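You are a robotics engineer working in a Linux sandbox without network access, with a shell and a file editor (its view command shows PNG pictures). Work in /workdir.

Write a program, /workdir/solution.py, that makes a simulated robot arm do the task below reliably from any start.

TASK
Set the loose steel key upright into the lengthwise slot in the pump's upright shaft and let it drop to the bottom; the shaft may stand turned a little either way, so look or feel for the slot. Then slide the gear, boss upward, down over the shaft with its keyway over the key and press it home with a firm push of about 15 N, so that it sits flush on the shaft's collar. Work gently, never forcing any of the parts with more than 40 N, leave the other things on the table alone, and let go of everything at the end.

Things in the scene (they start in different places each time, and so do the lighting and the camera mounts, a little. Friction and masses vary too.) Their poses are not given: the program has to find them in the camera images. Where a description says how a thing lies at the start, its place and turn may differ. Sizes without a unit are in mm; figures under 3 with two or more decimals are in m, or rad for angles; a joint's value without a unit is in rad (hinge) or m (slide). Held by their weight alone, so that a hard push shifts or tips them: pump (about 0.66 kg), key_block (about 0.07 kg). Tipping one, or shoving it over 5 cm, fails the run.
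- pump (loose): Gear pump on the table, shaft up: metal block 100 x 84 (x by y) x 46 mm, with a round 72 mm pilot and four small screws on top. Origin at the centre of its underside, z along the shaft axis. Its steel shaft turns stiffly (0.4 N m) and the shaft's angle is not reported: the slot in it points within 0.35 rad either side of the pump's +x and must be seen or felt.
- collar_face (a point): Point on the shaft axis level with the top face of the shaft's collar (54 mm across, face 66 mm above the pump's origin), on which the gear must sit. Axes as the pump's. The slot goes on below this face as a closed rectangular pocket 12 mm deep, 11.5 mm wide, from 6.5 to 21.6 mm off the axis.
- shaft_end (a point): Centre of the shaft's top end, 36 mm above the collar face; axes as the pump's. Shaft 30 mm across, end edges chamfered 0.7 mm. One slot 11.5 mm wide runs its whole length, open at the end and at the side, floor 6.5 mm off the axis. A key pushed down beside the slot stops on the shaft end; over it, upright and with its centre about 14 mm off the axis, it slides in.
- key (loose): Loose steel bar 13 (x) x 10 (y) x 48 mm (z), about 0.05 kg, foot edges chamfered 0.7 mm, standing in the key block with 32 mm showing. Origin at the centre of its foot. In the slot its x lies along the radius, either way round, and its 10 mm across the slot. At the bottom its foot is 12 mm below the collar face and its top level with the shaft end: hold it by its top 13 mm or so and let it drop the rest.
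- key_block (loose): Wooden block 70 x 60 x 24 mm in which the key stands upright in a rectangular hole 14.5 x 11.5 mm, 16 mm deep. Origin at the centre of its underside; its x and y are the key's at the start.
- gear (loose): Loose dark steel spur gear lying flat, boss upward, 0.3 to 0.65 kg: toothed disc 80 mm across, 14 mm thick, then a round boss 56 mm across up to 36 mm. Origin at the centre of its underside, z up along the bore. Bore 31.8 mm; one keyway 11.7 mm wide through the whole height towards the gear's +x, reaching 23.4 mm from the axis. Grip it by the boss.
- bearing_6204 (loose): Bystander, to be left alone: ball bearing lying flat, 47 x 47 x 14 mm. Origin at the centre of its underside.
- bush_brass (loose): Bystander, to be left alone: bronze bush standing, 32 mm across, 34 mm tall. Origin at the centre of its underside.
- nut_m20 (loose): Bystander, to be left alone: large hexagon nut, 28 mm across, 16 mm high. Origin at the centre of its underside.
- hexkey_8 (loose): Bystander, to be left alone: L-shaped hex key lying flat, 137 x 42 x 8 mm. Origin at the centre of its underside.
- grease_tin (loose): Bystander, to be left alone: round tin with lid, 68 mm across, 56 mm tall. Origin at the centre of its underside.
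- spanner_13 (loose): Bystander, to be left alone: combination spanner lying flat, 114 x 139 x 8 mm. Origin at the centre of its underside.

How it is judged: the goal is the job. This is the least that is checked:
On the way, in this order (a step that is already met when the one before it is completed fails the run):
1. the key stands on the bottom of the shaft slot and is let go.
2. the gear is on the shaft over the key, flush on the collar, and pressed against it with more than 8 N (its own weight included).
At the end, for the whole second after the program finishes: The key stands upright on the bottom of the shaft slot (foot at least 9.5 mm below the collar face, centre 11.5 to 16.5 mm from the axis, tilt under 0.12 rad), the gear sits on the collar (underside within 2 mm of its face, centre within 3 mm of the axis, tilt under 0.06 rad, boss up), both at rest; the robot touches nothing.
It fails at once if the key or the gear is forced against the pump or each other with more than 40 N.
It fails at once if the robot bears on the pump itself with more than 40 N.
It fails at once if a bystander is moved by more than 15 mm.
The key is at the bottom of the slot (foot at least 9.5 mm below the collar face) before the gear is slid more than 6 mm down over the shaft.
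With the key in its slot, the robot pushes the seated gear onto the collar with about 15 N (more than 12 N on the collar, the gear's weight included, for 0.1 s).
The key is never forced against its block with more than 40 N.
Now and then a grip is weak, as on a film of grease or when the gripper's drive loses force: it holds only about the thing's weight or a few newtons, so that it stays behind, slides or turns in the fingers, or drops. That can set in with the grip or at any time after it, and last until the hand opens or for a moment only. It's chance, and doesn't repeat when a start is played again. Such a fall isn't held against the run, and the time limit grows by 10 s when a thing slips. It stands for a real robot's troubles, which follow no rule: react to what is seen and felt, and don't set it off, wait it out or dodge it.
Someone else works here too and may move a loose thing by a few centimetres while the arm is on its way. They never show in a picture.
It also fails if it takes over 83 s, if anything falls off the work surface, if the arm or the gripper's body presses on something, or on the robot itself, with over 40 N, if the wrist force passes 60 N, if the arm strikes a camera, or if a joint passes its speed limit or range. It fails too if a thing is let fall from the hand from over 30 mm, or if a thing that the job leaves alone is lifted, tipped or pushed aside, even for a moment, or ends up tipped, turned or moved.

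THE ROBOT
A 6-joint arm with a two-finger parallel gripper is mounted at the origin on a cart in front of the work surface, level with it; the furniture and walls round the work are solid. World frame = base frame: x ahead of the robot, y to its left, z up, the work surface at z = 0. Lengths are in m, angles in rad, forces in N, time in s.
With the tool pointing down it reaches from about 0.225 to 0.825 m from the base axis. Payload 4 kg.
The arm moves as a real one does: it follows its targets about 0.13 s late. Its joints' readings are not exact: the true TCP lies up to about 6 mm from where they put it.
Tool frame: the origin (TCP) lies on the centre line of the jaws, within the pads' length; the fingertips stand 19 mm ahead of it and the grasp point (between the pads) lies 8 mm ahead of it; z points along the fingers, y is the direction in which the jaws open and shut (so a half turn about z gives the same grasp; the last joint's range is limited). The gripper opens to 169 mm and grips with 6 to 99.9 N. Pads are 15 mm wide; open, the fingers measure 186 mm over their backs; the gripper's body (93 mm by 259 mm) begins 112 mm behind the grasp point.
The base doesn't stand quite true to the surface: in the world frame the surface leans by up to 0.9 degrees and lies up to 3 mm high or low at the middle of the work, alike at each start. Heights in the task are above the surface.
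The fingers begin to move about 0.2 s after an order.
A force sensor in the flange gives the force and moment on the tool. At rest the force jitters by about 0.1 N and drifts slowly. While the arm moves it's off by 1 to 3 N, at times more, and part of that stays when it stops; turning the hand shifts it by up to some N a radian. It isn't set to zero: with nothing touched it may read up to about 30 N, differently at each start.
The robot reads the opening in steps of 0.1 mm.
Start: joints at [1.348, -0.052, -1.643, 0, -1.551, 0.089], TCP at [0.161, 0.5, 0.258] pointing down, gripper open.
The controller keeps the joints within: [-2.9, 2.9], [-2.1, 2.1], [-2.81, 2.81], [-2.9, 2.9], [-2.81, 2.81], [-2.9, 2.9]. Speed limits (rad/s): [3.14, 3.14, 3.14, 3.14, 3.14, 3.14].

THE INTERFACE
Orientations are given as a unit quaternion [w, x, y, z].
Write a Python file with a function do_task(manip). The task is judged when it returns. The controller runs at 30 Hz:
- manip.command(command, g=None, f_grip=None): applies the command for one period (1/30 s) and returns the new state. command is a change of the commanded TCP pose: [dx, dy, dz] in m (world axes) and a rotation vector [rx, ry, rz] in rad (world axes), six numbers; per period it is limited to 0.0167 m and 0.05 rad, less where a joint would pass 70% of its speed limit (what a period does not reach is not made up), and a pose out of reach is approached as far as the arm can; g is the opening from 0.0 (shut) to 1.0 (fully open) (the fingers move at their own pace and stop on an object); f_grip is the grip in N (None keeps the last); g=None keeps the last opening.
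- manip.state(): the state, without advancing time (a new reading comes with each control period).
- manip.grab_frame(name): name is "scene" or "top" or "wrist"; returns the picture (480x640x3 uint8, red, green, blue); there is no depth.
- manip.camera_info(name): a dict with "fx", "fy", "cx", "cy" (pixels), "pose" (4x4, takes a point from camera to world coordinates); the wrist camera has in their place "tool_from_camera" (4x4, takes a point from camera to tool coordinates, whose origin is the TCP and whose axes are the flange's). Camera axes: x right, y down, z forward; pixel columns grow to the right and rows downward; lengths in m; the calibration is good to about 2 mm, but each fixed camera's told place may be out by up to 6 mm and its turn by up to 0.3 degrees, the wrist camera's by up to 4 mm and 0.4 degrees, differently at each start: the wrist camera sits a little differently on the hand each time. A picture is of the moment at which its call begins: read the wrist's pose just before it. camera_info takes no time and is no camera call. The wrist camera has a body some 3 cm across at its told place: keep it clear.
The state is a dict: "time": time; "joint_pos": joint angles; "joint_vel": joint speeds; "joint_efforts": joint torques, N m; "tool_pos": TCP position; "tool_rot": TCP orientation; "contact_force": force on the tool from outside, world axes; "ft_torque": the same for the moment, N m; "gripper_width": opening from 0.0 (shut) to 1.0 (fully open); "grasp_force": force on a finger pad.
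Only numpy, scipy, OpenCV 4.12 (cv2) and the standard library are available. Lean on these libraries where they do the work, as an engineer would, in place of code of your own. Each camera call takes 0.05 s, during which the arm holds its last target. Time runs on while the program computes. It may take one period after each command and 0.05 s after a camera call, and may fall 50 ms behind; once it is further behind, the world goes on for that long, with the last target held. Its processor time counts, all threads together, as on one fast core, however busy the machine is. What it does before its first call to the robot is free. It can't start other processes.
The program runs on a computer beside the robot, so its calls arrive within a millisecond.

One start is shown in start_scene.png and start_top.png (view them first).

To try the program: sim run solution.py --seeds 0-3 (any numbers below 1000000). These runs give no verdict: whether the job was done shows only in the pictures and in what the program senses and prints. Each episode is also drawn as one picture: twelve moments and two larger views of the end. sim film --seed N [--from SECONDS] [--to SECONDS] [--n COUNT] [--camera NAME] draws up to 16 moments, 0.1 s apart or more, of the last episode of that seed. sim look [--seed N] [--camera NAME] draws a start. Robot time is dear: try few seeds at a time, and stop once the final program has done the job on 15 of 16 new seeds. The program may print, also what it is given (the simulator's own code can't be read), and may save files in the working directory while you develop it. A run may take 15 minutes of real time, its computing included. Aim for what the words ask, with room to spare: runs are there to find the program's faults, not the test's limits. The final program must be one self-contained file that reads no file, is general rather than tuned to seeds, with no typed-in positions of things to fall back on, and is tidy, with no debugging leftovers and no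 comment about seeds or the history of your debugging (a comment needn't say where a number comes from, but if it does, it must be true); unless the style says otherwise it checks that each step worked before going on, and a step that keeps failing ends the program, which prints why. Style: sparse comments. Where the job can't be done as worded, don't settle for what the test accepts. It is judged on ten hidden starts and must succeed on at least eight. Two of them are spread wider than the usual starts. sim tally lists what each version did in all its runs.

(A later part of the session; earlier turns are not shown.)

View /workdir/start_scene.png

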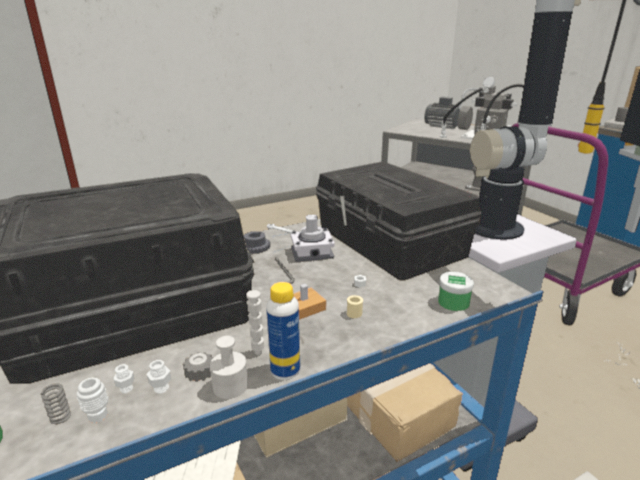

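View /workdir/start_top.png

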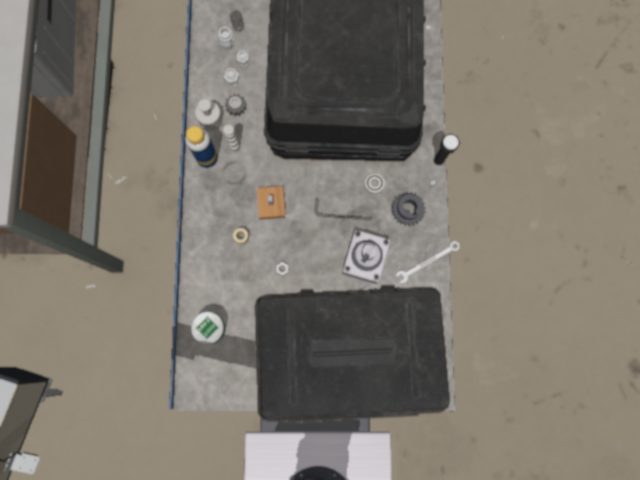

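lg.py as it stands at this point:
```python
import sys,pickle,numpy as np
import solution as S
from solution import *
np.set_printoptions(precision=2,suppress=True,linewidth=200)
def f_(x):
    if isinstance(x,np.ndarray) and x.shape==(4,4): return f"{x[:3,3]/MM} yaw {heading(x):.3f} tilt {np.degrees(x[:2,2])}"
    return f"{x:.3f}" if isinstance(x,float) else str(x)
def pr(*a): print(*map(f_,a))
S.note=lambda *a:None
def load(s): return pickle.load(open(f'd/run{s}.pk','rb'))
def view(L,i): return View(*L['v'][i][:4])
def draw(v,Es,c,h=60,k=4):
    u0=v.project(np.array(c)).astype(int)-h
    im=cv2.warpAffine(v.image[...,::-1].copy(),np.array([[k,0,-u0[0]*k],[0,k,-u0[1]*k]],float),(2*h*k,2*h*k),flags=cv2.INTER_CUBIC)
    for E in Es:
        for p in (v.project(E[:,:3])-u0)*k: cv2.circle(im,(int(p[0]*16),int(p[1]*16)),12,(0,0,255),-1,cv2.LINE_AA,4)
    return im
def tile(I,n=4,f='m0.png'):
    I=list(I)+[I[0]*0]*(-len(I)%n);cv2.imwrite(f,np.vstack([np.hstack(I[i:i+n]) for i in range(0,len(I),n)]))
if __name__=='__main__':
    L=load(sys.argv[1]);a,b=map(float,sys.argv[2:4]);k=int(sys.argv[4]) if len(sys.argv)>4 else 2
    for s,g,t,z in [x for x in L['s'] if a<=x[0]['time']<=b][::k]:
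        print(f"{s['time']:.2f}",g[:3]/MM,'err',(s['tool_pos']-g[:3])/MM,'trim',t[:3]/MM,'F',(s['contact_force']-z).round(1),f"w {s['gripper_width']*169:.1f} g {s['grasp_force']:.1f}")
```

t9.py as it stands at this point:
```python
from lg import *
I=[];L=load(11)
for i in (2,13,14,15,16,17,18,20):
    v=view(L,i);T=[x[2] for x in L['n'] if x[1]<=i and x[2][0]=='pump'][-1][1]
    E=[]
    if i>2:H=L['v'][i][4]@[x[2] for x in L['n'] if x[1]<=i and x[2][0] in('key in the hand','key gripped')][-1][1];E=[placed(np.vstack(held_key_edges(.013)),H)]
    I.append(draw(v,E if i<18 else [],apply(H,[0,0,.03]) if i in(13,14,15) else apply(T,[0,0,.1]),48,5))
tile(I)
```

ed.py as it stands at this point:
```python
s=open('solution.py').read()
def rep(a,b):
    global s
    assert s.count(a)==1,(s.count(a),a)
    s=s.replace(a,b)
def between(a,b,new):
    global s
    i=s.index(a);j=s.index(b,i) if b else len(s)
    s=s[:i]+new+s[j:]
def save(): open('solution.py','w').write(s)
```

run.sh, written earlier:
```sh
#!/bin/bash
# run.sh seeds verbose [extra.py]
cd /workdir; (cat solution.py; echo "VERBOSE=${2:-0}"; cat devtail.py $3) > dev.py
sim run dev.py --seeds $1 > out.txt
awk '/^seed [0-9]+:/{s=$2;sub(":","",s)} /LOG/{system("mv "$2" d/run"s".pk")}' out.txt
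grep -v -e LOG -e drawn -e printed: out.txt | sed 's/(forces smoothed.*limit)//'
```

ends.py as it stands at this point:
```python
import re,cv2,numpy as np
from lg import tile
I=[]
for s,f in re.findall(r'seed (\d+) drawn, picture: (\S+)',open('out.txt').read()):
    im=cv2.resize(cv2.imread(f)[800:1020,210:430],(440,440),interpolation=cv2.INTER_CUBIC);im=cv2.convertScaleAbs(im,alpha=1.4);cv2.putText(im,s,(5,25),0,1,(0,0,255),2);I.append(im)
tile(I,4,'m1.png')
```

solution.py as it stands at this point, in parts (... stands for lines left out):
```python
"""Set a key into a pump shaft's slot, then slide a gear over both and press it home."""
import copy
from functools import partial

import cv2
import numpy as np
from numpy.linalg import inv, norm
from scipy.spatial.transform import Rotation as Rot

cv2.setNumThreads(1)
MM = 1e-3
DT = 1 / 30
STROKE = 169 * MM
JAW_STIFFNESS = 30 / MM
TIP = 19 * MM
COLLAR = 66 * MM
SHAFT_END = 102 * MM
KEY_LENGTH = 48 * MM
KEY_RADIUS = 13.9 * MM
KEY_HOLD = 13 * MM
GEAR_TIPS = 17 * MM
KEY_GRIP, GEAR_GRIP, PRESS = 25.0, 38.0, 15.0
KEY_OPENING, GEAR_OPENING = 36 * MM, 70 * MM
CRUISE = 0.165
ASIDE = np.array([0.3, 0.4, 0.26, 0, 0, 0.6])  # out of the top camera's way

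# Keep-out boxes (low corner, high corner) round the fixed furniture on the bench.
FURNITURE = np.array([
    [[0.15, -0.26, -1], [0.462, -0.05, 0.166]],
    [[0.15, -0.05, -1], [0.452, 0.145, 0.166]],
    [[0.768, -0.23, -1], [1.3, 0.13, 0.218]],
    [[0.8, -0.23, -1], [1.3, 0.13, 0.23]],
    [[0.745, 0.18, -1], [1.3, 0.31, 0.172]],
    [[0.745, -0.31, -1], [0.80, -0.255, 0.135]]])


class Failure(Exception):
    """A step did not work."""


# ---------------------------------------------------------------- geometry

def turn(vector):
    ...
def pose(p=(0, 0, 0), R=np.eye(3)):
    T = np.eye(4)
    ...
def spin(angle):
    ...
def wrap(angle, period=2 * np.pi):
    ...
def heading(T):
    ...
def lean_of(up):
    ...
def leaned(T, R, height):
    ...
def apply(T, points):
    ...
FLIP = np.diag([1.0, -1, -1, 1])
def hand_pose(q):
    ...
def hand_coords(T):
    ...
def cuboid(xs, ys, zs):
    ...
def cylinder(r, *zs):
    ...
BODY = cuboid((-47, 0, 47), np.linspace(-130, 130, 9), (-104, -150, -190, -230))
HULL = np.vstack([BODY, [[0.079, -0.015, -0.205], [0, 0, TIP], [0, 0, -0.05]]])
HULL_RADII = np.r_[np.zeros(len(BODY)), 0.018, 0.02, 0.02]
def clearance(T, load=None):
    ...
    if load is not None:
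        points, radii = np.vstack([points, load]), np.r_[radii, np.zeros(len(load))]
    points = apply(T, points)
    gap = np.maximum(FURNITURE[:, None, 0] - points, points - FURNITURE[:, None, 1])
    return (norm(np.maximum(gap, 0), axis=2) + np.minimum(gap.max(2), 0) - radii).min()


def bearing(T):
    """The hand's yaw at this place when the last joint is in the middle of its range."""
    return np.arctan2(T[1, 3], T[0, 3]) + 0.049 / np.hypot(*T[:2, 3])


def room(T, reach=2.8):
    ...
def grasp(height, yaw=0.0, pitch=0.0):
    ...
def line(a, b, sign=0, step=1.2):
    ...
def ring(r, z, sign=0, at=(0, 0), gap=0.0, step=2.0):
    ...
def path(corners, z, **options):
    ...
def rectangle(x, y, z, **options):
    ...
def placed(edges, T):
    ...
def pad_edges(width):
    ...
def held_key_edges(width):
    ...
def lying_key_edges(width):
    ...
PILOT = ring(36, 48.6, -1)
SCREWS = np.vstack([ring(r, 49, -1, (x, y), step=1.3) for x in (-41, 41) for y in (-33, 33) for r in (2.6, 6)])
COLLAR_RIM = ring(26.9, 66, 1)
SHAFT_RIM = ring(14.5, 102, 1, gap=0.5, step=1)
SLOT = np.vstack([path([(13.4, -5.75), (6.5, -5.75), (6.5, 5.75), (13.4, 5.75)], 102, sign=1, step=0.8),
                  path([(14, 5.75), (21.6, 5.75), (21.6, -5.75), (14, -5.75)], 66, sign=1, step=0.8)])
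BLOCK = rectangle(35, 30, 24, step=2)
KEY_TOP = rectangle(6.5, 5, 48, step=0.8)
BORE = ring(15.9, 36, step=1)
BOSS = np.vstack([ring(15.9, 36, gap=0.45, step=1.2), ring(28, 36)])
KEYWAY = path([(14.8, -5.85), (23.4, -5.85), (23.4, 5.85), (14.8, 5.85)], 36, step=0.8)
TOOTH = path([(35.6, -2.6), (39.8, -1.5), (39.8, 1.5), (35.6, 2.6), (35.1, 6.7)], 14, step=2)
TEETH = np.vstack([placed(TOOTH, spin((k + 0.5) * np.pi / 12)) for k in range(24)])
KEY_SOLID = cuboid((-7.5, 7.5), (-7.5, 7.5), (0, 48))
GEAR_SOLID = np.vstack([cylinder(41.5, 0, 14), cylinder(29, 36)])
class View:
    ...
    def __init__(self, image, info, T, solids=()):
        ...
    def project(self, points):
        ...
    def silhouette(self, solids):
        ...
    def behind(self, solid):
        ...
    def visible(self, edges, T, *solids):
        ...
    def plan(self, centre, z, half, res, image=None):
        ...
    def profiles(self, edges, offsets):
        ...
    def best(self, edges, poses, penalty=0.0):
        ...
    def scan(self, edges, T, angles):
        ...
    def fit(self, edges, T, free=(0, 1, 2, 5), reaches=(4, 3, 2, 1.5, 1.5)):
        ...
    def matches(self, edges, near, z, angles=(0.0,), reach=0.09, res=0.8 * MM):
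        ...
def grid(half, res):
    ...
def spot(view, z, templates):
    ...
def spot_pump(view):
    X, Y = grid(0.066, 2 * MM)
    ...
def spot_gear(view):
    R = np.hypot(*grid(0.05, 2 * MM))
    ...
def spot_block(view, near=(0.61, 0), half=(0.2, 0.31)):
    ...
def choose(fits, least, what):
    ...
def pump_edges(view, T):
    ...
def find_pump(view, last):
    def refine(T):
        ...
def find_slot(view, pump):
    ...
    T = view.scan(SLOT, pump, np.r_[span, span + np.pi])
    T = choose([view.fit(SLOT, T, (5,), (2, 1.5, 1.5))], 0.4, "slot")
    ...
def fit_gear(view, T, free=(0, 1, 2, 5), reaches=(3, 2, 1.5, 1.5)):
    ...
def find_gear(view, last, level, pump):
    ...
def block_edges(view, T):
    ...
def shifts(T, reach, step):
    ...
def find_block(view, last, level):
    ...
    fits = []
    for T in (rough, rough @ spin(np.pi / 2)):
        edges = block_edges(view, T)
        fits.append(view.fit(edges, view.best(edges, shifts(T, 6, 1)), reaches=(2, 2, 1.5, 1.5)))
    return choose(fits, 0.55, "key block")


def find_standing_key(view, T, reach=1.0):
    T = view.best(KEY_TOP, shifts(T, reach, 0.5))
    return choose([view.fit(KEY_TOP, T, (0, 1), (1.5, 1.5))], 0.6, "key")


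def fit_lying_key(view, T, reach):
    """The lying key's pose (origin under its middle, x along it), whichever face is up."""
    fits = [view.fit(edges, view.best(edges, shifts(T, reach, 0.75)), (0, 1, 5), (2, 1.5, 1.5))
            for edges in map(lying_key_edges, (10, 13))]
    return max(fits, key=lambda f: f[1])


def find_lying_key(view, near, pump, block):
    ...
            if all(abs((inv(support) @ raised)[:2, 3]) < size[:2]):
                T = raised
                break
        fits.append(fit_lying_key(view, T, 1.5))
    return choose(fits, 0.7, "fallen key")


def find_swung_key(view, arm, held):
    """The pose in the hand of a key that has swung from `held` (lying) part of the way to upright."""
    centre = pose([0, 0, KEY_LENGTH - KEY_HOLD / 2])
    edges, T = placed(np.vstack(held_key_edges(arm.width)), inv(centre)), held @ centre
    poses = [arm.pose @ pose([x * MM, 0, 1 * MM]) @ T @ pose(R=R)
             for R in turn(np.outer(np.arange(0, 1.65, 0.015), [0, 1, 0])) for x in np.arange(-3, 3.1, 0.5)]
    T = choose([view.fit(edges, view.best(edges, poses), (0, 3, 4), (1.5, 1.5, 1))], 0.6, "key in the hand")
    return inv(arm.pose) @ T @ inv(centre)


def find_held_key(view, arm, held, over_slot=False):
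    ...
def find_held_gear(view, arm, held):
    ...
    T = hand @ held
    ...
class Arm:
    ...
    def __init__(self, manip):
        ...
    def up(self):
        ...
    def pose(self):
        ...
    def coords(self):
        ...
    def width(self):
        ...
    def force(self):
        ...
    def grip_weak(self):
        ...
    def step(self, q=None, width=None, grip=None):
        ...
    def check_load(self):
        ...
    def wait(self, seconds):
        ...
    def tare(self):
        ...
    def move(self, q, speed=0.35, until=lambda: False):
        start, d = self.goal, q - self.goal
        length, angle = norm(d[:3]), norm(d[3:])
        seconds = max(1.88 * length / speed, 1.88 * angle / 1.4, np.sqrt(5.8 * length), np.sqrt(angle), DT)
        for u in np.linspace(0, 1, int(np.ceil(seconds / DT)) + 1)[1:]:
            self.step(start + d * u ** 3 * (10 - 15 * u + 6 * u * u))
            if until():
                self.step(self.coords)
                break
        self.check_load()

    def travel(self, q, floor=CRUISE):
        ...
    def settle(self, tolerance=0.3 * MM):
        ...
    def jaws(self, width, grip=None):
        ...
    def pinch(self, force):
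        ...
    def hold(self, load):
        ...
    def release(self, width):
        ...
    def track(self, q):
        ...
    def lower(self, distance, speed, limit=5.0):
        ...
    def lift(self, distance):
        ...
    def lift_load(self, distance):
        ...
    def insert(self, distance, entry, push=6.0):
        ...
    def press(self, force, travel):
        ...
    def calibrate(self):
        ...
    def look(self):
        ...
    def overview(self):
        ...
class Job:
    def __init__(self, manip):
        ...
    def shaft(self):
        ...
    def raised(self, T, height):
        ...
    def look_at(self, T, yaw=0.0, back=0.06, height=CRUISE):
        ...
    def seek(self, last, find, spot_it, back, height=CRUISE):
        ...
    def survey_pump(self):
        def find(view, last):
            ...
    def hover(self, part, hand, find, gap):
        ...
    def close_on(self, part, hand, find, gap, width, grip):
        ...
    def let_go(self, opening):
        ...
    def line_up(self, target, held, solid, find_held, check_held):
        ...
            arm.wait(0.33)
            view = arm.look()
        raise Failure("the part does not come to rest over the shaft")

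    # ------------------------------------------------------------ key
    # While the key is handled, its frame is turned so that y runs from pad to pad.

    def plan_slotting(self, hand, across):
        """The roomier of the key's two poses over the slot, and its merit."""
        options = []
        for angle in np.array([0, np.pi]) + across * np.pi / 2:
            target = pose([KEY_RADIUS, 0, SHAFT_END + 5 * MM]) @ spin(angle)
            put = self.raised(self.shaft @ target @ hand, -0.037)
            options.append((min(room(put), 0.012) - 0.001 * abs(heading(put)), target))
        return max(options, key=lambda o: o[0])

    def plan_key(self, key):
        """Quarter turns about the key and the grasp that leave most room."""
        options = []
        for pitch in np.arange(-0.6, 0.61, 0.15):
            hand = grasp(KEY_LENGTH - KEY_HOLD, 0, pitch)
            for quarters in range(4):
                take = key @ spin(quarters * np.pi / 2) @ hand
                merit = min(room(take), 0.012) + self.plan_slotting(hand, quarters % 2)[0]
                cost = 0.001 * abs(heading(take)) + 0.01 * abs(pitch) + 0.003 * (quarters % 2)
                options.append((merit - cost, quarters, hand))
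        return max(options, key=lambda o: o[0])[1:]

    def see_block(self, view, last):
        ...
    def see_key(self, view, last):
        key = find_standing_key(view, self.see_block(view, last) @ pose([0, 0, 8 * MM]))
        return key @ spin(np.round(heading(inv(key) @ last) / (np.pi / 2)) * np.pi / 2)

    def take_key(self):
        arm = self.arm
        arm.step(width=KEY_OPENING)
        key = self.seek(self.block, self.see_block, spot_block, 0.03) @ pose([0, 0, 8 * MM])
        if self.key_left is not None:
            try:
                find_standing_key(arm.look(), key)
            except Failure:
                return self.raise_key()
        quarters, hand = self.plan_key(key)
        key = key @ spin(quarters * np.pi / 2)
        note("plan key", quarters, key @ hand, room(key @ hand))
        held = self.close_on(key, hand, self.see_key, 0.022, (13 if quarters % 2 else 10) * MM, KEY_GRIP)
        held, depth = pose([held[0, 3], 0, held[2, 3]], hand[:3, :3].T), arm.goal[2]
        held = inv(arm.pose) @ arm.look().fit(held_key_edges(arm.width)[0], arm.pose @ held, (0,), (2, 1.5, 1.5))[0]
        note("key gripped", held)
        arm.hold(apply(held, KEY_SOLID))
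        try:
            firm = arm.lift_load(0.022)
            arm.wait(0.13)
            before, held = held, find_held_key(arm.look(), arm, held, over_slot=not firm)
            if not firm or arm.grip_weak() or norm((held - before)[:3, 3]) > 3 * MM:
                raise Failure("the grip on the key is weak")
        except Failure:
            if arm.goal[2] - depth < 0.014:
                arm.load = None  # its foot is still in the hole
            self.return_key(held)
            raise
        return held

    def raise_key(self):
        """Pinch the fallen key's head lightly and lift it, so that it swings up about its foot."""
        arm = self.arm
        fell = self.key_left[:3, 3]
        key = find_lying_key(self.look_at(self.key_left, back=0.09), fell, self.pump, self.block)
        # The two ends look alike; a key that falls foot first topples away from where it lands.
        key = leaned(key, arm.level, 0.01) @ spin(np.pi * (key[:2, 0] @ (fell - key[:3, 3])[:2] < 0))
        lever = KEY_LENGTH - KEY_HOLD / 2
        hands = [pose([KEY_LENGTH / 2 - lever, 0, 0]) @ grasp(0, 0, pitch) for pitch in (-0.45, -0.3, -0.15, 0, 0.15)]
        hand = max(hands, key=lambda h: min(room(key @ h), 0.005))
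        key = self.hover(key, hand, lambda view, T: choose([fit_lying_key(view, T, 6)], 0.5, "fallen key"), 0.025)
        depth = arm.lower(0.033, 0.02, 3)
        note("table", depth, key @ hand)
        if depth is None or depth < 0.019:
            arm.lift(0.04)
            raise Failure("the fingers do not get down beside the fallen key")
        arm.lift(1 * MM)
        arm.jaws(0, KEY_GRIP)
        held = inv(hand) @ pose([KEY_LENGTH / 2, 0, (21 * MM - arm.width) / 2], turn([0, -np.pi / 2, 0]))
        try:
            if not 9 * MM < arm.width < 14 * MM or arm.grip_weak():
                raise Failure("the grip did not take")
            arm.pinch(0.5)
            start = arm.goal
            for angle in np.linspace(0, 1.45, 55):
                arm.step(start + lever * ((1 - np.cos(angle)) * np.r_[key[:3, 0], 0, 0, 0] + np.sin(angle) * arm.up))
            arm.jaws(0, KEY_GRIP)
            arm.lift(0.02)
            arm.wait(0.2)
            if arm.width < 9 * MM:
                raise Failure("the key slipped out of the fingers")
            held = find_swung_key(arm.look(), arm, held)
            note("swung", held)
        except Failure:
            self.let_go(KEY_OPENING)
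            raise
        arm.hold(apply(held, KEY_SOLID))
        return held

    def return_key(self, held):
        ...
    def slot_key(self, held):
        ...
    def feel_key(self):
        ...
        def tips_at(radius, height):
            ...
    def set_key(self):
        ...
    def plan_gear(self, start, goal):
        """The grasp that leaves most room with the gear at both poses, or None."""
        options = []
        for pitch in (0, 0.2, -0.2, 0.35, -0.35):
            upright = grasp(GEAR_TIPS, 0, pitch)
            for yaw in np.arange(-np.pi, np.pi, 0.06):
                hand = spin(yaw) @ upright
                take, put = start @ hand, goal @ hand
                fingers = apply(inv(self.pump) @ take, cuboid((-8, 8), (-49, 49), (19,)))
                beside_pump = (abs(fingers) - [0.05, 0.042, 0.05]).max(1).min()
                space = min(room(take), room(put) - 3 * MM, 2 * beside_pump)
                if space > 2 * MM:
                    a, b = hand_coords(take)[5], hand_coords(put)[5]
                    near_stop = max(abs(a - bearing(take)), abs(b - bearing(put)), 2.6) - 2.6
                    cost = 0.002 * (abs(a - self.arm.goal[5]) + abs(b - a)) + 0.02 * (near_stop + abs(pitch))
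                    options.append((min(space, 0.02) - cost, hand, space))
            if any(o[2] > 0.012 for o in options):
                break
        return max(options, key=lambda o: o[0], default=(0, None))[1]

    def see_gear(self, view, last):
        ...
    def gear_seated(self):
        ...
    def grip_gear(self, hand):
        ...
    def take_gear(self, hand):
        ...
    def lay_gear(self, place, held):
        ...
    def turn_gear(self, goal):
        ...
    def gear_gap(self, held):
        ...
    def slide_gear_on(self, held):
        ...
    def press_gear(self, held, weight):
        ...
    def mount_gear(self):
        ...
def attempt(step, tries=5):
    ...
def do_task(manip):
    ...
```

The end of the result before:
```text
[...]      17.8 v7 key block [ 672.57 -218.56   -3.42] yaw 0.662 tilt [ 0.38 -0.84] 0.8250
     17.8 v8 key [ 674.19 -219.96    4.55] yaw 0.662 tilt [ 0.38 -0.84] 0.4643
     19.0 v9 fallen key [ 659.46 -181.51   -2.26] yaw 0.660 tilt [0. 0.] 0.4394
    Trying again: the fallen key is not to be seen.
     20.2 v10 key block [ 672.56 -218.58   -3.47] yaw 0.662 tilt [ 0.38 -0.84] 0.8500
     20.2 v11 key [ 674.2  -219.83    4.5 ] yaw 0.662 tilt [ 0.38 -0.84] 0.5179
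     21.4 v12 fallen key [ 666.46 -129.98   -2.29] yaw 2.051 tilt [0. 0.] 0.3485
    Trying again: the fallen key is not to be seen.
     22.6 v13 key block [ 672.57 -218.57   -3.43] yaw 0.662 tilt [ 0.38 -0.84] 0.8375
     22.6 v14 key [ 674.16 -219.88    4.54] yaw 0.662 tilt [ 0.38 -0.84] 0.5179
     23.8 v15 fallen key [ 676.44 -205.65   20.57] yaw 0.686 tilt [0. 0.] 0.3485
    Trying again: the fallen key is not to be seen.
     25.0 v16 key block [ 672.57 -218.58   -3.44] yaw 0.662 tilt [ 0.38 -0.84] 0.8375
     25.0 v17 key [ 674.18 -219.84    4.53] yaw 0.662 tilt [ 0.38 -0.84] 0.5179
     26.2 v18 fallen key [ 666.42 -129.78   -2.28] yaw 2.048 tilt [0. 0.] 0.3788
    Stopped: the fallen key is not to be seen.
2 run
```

```bash
cd /workdir; cat > t9.py <<'E'
from lg import *
tile([view(load(s),i).image[...,::-1] for s in(20,21) for i in(7,9)],2)
E
python3 t9.py
```

View /workdir/m0.png

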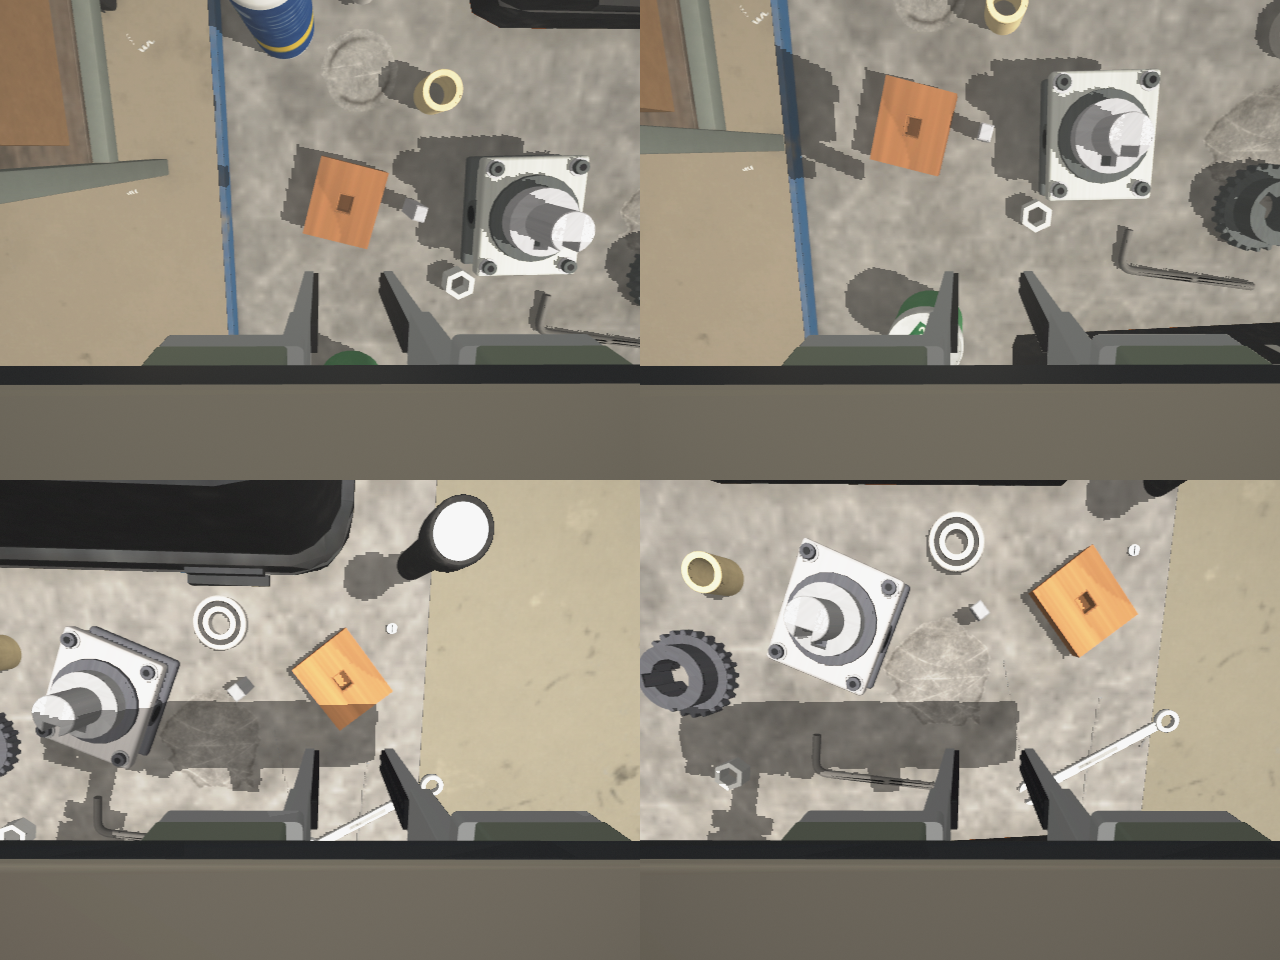

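```bash
cd /workdir; cat > e8.py <<'E'
from ed import *
between("def fit_lying_key(","def find_swung",'''def fit_fallen_key(view, T, upright, reach):
    """A lying key's frame has its origin under the key's middle and x along it."""
    shapes = [KEY_END] if upright else [lying_key_edges(10), lying_key_edges(13)]
    fits = [view.fit(edges, view.best(edges, shifts(T, reach, 0.75)), (0, 1, 5), (2, 1.5, 1.5)) for edges in shapes]
    return max(fits, key=lambda f: f[1])


def refind_fallen_key(view, T, upright):
    return choose([fit_fallen_key(view, T, upright, 6)], 0.5, "fallen key")


def find_fallen_key(view, near, pump, block):
    """The pose of the key on the bench, the block or the pump, and whether it stands upright."""
    parts = np.array([pump[:3, 3], block[:3, 3]])
    bench = np.average(parts[:, 2], weights=1 / (norm(parts[:, :2] - near, axis=1) + 0.01))
    view, fits = view.behind(apply(pump, cylinder(38, 49, 75))), []
    for upright, edges, reach, res in ((True, KEY_END, 0.07, 0.8 * MM), (False, lying_key_edges(11.5), 0.13, 1.3 * MM)):
        for T in view.matches(edges, near, bench, np.arange(0, np.pi, 0.1), reach, res):
            top = T[:3, 3] + [0, 0, edges[0, 2]]
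            ray = (view.t - top) / (view.t - top)[2]
            for support, size in ((block, [0.035, 0.03, 0.024]), (pump, [0.05, 0.042, 0.046])):
                raised = pose(ray * (support[2, 3] + size[2] - bench)) @ T
                if all(abs((inv(support) @ raised)[:2, 3]) < size[:2]):
                    T = raised
                    break
            T, score = fit_fallen_key(view, T, upright, 1.5)
            fits.append(((T, upright), score - 0.12 * upright - 0.5 * norm(T[:2, 3] - near)))
    return choose(fits, 0.58, "fallen key")


''')
rep("BORE = ring","KEY_END = rectangle(6.5, 5, 48, step=0.8, sign=1)\nBORE = ring")
rep('''        if self.key_left is not None:
            try:
                find_standing_key(arm.look(), key)
            except Failure:
                return self.raise_key()
''','''        see = self.see_key
        if self.key_left is not None and fit_standing_key(arm.look(), key)[1] < 0.65:
            view = self.look_at(self.key_left, back=0.08)
            key, upright = find_fallen_key(view, self.key_left[:2, 3], self.pump, self.block)
            if not upright:
                return self.raise_key(leaned(key, arm.level, 0.012))
            key, see = leaned(key, arm.level, KEY_LENGTH), partial(refind_fallen_key, upright=True)
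''')
rep("hand, self.see_key, 0.022","hand, see, 0.022")
between("def find_standing_key(","def fit_fallen_key",'''def fit_standing_key(view, T):
    return view.fit(KEY_TOP, view.best(KEY_TOP, shifts(T, 1, 0.5)), (0, 1), (1.5, 1.5))


''')
rep("key = find_standing_key(view, self.see_block(view, last) @ pose([0, 0, 8 * MM]))",'key = choose([fit_standing_key(view, self.see_block(view, last) @ pose([0, 0, 8 * MM]))], 0.5, "key")')
rep("def raise_key(self):","def raise_key(self, key):")
rep('''        fell = self.key_left[:3, 3]
        key = find_lying_key(self.look_at(self.key_left, back=0.09), fell, self.pump, self.block)
''',"")
rep("key = leaned(key, arm.level, 0.01) @ spin(np.pi * (key[:2, 0] @ (fell - key[:3, 3])[:2] < 0))","key = key @ spin(np.pi * (key[:2, 0] @ (self.key_left - key)[:2, 3] < 0))")
save()
E
python3 e8.py
cat > xE.py <<'E'
_lu=Job.line_up;_c=[0]
def lu(s,target,held,solid,*a):
    if not _c[0]:
        _c[0]=1;q=s.arm.goal.copy();d=(s.pump-s.block)[:2,3];q[2]=.18;s.arm.move(q);q[:2]=s.block[:2,3]+d*.6
        def u():
            _c[0]+=1
            if _c[0]==int(DROP*4):s.arm.step(width=.011)
            return False
        s.arm.move(q,until=u);s.arm.wait(.3);s.arm.step(width=0);s.arm.wait(.4)
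        w=[x[0] for x in _L['s'][-50:] if x[0]['grasp_force']<1][2];s.arm.lost_at=pose(w['tool_pos']);note('drop',s.arm.lost_at)
    return _lu(s,target,held,solid,*a)
Job.line_up=lu
Job.mount_gear=lambda s:None
DROP=2.5
E
./run.sh 20-21 1 xE.py | cut -c1-130 | awk '/^seed|peaks/{print} /drop/{p=1} /^seed/{p=0} p'
```

```text
Traceback (most recent call last):
  File "/workdir/lint.py", line 11, in <module>
    assert not bad,bad
           ^^^^^^^
AssertionError: {'fit_lying_key'}
```

```bash
cd /workdir; python3 - <<'E'
from ed import *
rep('lambda view, T: choose([fit_lying_key(view, T, 6)], 0.5, "fallen key")',"partial(refind_fallen_key, upright=False)");save()
E
./run.sh 20-21 1 xE.py | cut -c1-130 | awk '/^seed|peaks/{print} /drop/{p=1} /^seed/{p=0} p'
```

```text
seed 20: stopped at 25.72 s: the force at the wrist passed 60 N (25.72 s, 0.42 s of it while the program computed)
  peaks : {'wrist_N': 60.5, 'joint_speed': 0.39}; upsets: ['pump was moved 26 mm at 2.4 s']
     12.9 v6 drop [619.47 152.31 181.34] yaw 0.000 tilt [0. 0.]
    Trying again: the part slipped out of the fingers.
     16.3 v7 key block [621.15 216.99   1.1 ] yaw -0.246 tilt [ 0.76 -1.84] 1.0000
     17.4 v9 fallen key [592.79 118.21   0.36] yaw 0.202 tilt [0. 0.] False 0.9784
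     20.2 v10 fallen key [593.81 116.37   0.28] yaw 0.200 tilt [ 0.76 -1.84] 1.0000
     20.7 v10 table -0.0189 [572.02 111.25  20.78] yaw 0.183 tilt [23.74  6.6 ]
    Trying again: the fingers do not get down beside the fallen key.
     22.9 v11 key block [621.23 216.8    0.97] yaw -0.247 tilt [ 0.76 -1.84] 1.0000
     24.0 v13 fallen key [592.88 118.07   0.29] yaw 0.198 tilt [0. 0.] False 0.9783
seed 21: stopped at 22.40 s: the force at the wrist passed 60 N (22.4 s, 0.26 s of it while the program computed)
  peaks : {'wrist_N': 60.27, 'joint_speed': 0.6}
     13.7 v6 drop [ 668.52 -155.15  181.05] yaw 0.000 tilt [0. 0.]
    Trying again: the part slipped out of the fingers.
     18.0 v7 key block [ 672.57 -218.56   -3.4 ] yaw 0.662 tilt [ 0.38 -0.84] 0.8187
     19.1 v9 fallen key [654.18 -92.38  -2.66] yaw 1.989 tilt [0. 0.] False 0.9678
2 run
```

```bash
cd /workdir; cat > t9.py <<'E'
from lg import *
import re
F=[cv2.resize(cv2.imread(f)[675:],(1280,480)) for f in re.findall(r'picture: (\S+)',open('out.txt').read())]
tile(F,1)
E
python3 t9.py; grep -c LOG out.txt; python3 lg.py 21 21 23 3 | tail -8;  python3 lg.py 20 19 20.3 3
```

View /workdir/m0.png

```text
2
21.73 [645.27 -72.31  44.63] err [ 2.35 -1.11 18.04] trim [-1.92  0.92  0.15] F [-7.3  7.2 28.2] w 36.1 g 13.1
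21.82 [645.27 -72.31  43.07] err [ 8.53 -2.84 18.51] trim [-1.92  0.92  0.15] F [-8.9  1.2 42.9] w 35.9 g 21.3
21.93 [645.27 -72.31  43.07] err [10.76 -2.86 18.28] trim [-1.92  0.92  0.15] F [-9.5  0.7 45.9] w 35.9 g 22.4
22.02 [645.27 -72.31  43.07] err [11.18 -2.84 18.24] trim [-1.92  0.92  0.15] F [-9.4  1.2 45.4] w 35.9 g 22.3
22.12 [645.27 -72.31  43.07] err [11.29 -2.83 18.22] trim [-3.5   1.32 -2.4 ] F [-9.4  0.4 46.5] w 35.9 g 22.8
22.23 [645.27 -72.31  43.07] err [11.19 -2.75 18.2 ] trim [-5.86  1.91 -6.23] F [-8.  -0.2 45. ] w 35.9 g 22.5
22.32 [645.27 -72.31  43.07] err [11.15 -2.8  17.87] trim [ -8.21   2.48 -10.  ] F [-9.4 -0.8 55.1] w 35.9 g 27.5
22.39 [645.27 -72.31  43.07] err [11.14 -2.88 17.51] trim [-10.     3.08 -10.  ] F [-10.3  -0.6  61.8] w 35.9 g 30.9
19.02 [571.2  112.61  49.64] err [ 1.19  1.   21.53] trim [-2.03  1.    0.58] F [-15.1   0.9  33. ] w 35.9 g 16.4
19.12 [571.2  112.61  45.92] err [12.35  1.59 24.56] trim [-2.03  1.    0.58] F [-13.8  -0.6  43.8] w 35.9 g 21.2
19.22 [571.2  112.61  45.85] err [16.64  2.95 24.34] trim [-2.03  1.    0.58] F [-10.4   1.1  45.2] w 35.9 g 21.7
19.32 [571.2  112.61  45.85] err [17.6   3.2  24.28] trim [-2.03  1.    0.58] F [-11.1   1.1  45.5] w 35.9 g 21.6
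19.42 [571.2  112.61  45.85] err [17.76  3.25 24.28] trim [-3.27  0.77 -1.12] F [-11.2   1.4  45.1] w 35.9 g 21.6
19.52 [571.2  112.61  45.85] err [17.92  3.29 24.08] trim [-7.01  0.09 -6.21] F [-12.7   1.7  52.4] w 35.9 g 25.1
19.62 [571.2  112.61  45.85] err [16.14  2.37 19.08] trim [-10.    -0.56 -10.  ] F [ 0.2  3.  40.8] w 36.1 g 42.7
19.72 [571.2  112.61  45.85] err [16.19  2.41 18.73] trim [-10.    -1.07 -10.  ] F [-5.2  2.2 52.5] w 36.1 g 48.8
19.82 [571.2  112.61  45.85] err [16.23  2.35 18.73] trim [-10.    -1.57 -10.  ] F [-5.1  3.3 52.8] w 35.9 g 49.0
19.92 [571.2  112.61  45.85] err [16.26  2.29 18.75] trim [-10.    -2.06 -10.  ] F [-4.6  4.9 52.1] w 35.9 g 48.8
20.02 [571.2  112.61  45.85] err [16.29  2.25 18.77] trim [-10.    -2.54 -10.  ] F [-4.2  6.3 51.4] w 35.9 g 48.7
20.12 [571.2  112.61  45.85] err [16.31  2.21 18.78] trim [-10.    -3.01 -10.  ] F [-4.2  7.4 51. ] w 35.9 g 48.6
20.27 [571.31 112.39  45.84] err [16.19  2.38 18.79] trim [-10.    -3.31 -10.  ] F [-3.9  8.7 50.7] w 35.9 g 48.4
```

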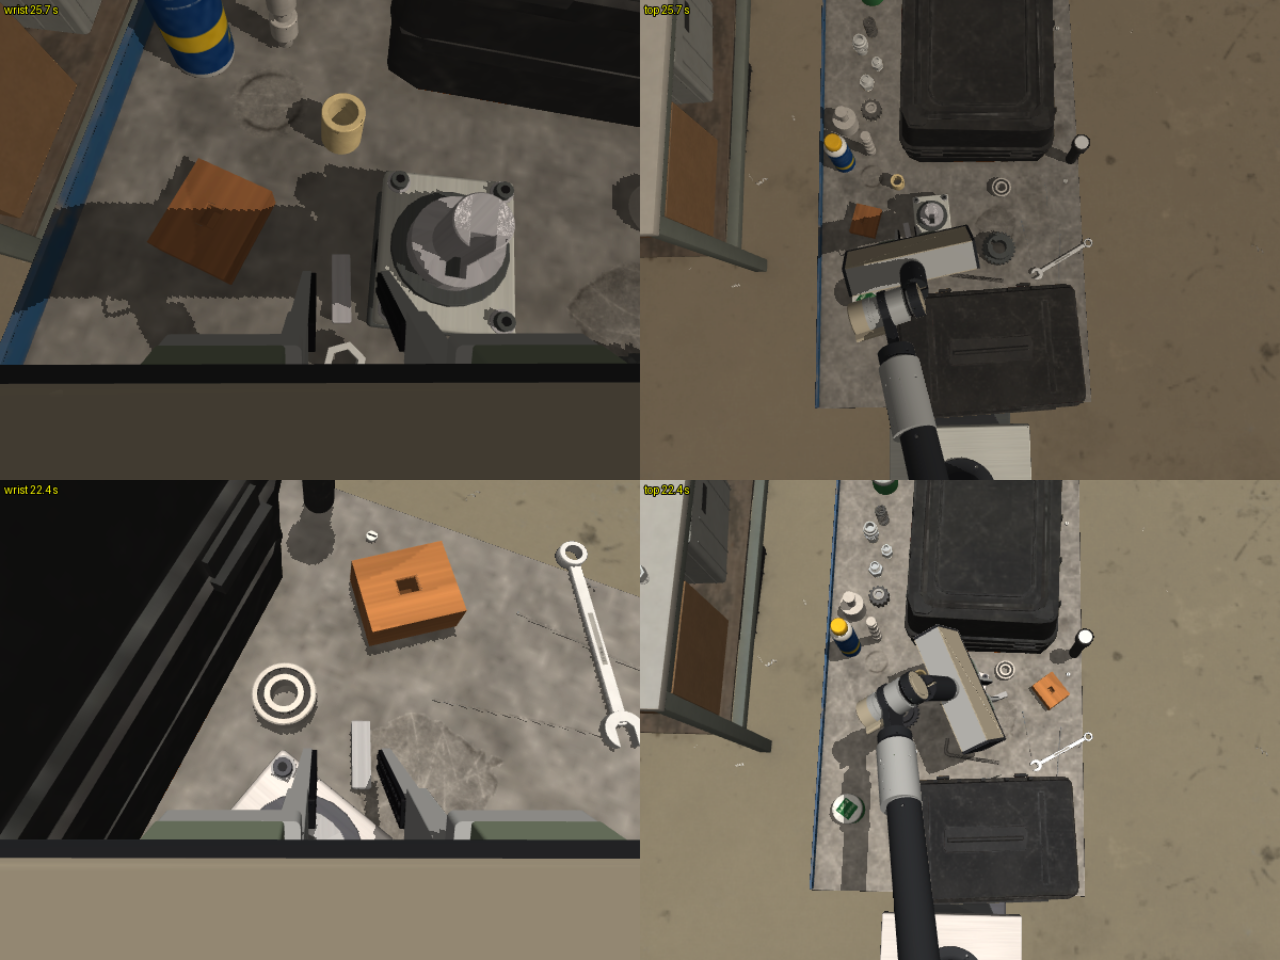

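```bash
cd /workdir; cat > e9.py <<'E'
from ed import *
rep("def bearing(T):",'''def finger_room(T, opening, part, boxes):
    """Gap between the open fingers at pose T and a part made of boxes (half length, half width, height)."""
    half = opening / MM / 2
    fingers = np.vstack([cuboid((-8, 8), (-half - t, -half, half, half + t), (z,))
                         for z, t in ((19, 8.5), (0, 10), (-25, 13), (-50, 18))])
    points = apply(inv(part) @ T, fingers)
    return (abs(points[:, None]) - boxes).max(2).min()


def bearing(T):''')
rep("class Failure","PUMP_BOXES = np.array([[51, 43, 48], [27, 27, 66], [15, 15, 102]]) * MM\nBLOCK_BOXES = np.array([[35, 30, 24]]) * MM\n\n\nclass Failure")
rep("0.135]]])\n\n\nPUMP","0.135]]])\nPUMP")
rep('''                fingers = apply(inv(self.pump) @ take, cuboid((-8, 8), (-49, 49), (19,)))
                beside_pump = (abs(fingers) - [0.05, 0.042, 0.05]).max(1).min()
                space = min(room(take), room(put) - 3 * MM, 2 * beside_pump)
''','''                space = min(room(take), room(put) - 3 * MM, 2 * finger_room(take, GEAR_OPENING, self.pump, PUMP_BOXES))
''')
rep("merit = min(room(take), 0.012) +","merit = min(self.room_at(take, KEY_OPENING), 0.012) +")
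rep("    def plan_slotting(",'''    def room_at(self, T, opening):
        hover = self.raised(T, 6 * MM)
        return min(room(T), finger_room(hover, opening, self.pump, PUMP_BOXES),
                   finger_room(hover, opening, self.block, BLOCK_BOXES))

    def plan_slotting(''')
rep('''        hand = max(hands, key=lambda h: min(room(key @ h), 0.005))
''','''        opening = 22 * MM
        hand = max(hands, key=lambda h: min(self.room_at(key @ h, opening), 3 * MM))
        if self.room_at(key @ hand, opening) < 0:
            raise Failure("there is no room to grip the fallen key")
        arm.step(width=opening)
''')
rep('''        except Failure:
            self.let_go(KEY_OPENING)
''','''        except Failure:
            self.let_go(opening)
''')
rep('''        for u in np.linspace(0, 1, int(np.ceil(seconds / DT)) + 1)[1:]:
''','''        recent = deque([(self.force, start)], 7)
        for u in np.linspace(0, 1, int(np.ceil(seconds / DT)) + 1)[1:]:
''')
rep('''            if until():
''','''            recent.append((self.force, self.coords))
            change = self.force - recent[0][0]
            if max(change[2], norm(change[:2])) > BUMP:
                for back in np.linspace(self.goal, recent[0][1], 2 + int(norm(self.goal - recent[0][1]) / 0.012))[1:]:
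                    self.step(back)
                self.wait(0.4)
                raise Failure("the hand bumped into something")
            if until():
''')
rep("CRUISE = 0.165","BUMP = 13.0\nCRUISE = 0.165")
rep("import copy\n","import copy\nfrom collections import deque\n")
save()
E
python3 e9.py; cat > t9.py <<'E'
from lg import *
for s in(3,6,7,8,9,12,13,16,17,18,19):
    X=load(s)['s'];F=np.array([x[0]['contact_force'] for x in X]);G=np.array([x[1] for x in X]);d=F[6:]-F[:-6];m=norm(G[6:]-G[:-6],axis=1)>.006
    print(s,d[m,2].max().round(1),norm(d[m,:2],axis=1).max().round(1),end='; ')
E
python3 t9.py; sed -i 's/DROP=2.5/DROP=1.5/;s/d\*.6/d*.35/' xE.py; ./run.sh 15,17 1 xE.py | cut -c1-130 | awk '/^seed|peaks/{print} /drop/{p=1} /^seed/{p=0} p'
```

```text
3 5.0 7.1; 6 5.5 5.9; 7 4.6 5.7; 8 4.2 8.2; 9 5.3 6.1; 12 5.3 5.5; 13 5.1 6.0; 16 6.2 5.7; 17 5.8 5.6; 18 5.7 6.4; 19 5.6 7.3; seed 15: ran (55.57 s, 0.2 s of it while the program computed)
  peaks : {'wrist_N': 12.32, 'joint_speed': 0.55}
     13.4 v6 drop [ 652.59 -218.17  181.09] yaw 0.000 tilt [0. 0.]
    Trying again: the part slipped out of the fingers.
     18.4 v7 key block [ 659.55 -245.09   -4.13] yaw 0.235 tilt [ 0.84 -1.12] 0.8250
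     19.4 v9 fallen key [ 636.64 -169.07   -3.81] yaw 2.117 tilt [0. 0.] False 0.9590
     22.2 v10 fallen key [ 636.2  -171.55   -3.86] yaw -1.025 tilt [ 0.84 -1.12] 0.7273
     23.9 v10 table 0.0238 [ 625.65 -154.09   17.01] yaw -1.024 tilt [  7.98 -13.4 ]
     24.8 v10 pinch 12.6820 5.7455
     25.1 v10 pinch 12.8735 2.7225
     25.4 v10 pinch 12.9643 0.6492
     25.8 v10 pinch 12.9859 -0.0946
     26.1 v10 pinch 12.9828 -0.0830
     26.4 v10 pinch 12.9800 -0.0310
     29.2 v11 key in the hand [ 646.03 -186.8    61.16] yaw -1.027 tilt [ 5.41 -4.53] 0.6818
     29.2 v11 swung [-19.85   1.5   56.  ] yaw 0.000 tilt [21.73 -2.07]
     33.3 v12 pump [573.09  67.4   -0.41] yaw -0.454 tilt [ 0.84 -1.12] 0.9832
     34.3 v13 pump [574.13  68.61   0.12] yaw -0.452 tilt [ 0.84 -1.12] 0.9763
     39.2 v13 insert 0.0028 0.0405 3.5333 [-1.99 -0.36  9.42]
     40.5 v14 pump [573.11  67.27  -0.46] yaw -0.454 tilt [ 0.84 -1.12] 0.9776
     41.5 v15 pump [574.1   68.64   0.22] yaw -0.452 tilt [ 0.84 -1.12] 0.9818
     49.0 v15 insert 0.0398 0.0405 3.2667 [ 0.39 -0.47 -0.24]
     49.0 v16 stuck? 0.7727 0.6818
     52.5 v17 pump [572.53  68.05  -0.23] yaw -0.449 tilt [ 0.84 -1.12] 0.9133
     53.9 v17 feel 0.0008
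    Done: the key is in its slot and the gear is pressed home.
seed 17: ran (76.43 s, 1.05 s of it while the program computed)
  peaks : {'wrist_N': 7.09, 'joint_speed': 0.58}
     14.9 v6 drop [579.05 192.8  181.86] yaw 0.000 tilt [0. 0.]
    Trying again: the part slipped out of the fingers.
     19.2 v7 key block [570.93 226.29   1.27] yaw -0.839 tilt [ 0.25 -0.77] 0.9939
     20.2 v9 fallen key [595.22 128.21   0.76] yaw 1.657 tilt [0. 0.] False 0.9516
     23.9 v10 fallen key [597.67 129.16   0.76] yaw 1.654 tilt [ 0.25 -0.77] 0.9848
     25.6 v10 table 0.0227 [599.63 106.47  20.82] yaw 1.653 tilt [-2.3  25.52]
     26.4 v10 pinch 9.7014 8.5276
     26.8 v10 pinch 9.9857 3.0536
     27.1 v10 pinch 10.0875 2.5382
     27.4 v10 pinch 10.1721 2.5344
     27.8 v10 pinch 10.2566 2.5292
     28.1 v10 pinch 10.3409 2.5242
     28.4 v10 pinch 10.4250 2.5196
     28.8 v10 pinch 10.5090 2.5174
    Trying again: the key slipped out of the fingers.
     35.8 v11 key block [570.91 226.28   1.25] yaw -0.838 tilt [ 0.25 -0.77] 1.0000
     36.8 v13 fallen key [561.75 201.95  25.25] yaw 2.301 tilt [0. 0.] False 0.7629
     39.4 v14 fallen key [561.62 201.23  25.24] yaw -0.841 tilt [ 0.25 -0.77] 0.5758
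     41.1 v14 table 0.0248 [547.78 216.53  45.88] yaw -0.843 tilt [ 11.05 -11.88]
    Trying again: the grip did not take.
     45.1 v15 key block [571.36 226.09   1.16] yaw -0.842 tilt [ 0.25 -0.77] 0.9939
     46.0 v17 fallen key [594.13 128.85   0.67] yaw 1.646 tilt [0. 0.] False 0.8611
     49.8 v18 fallen key [596.55 129.69   0.67] yaw 1.641 tilt [ 0.25 -0.77] 0.9697
     51.4 v18 table 0.0226 [598.22 106.97  20.73] yaw 1.640 tilt [-1.97 25.55]
     52.3 v18 pinch 9.7014 6.7073
     52.6 v18 pinch 9.9250 3.8934
     52.9 v18 pinch 10.0548 2.2877
     53.3 v18 pinch 10.1310 2.2355
     53.6 v18 pinch 10.2056 2.2336
     53.9 v18 pinch 10.2800 2.2288
     54.3 v18 pinch 10.3543 2.2263
     54.6 v18 pinch 10.4285 2.2226
    Trying again: the key slipped out of the fingers.
     61.6 v19 key block [571.38 226.12   1.2 ] yaw -0.841 tilt [ 0.25 -0.77] 0.9818
     62.6 v21 fallen key [592.87 129.18   0.7 ] yaw 1.641 tilt [0. 0.] False 0.9371
     66.3 v22 fallen key [595.24 129.99   0.7 ] yaw 1.635 tilt [ 0.25 -0.77] 0.8333
     67.9 v22 table 0.0226 [596.76 107.27  20.76] yaw 1.633 tilt [-1.81 25.56]
     68.8 v22 pinch 9.7014 7.0032
     69.1 v22 pinch 9.9349 3.8398
     69.4 v22 pinch 10.0629 2.4169
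     69.8 v22 pinch 10.1434 2.3562
     70.1 v22 pinch 10.2220 2.3503
     70.4 v22 pinch 10.3003 2.3466
     70.8 v22 pinch 10.3785 2.3425
     71.1 v22 pinch 10.4566 2.3378
    Stopped: the key slipped out of the fingers.
2 run
```

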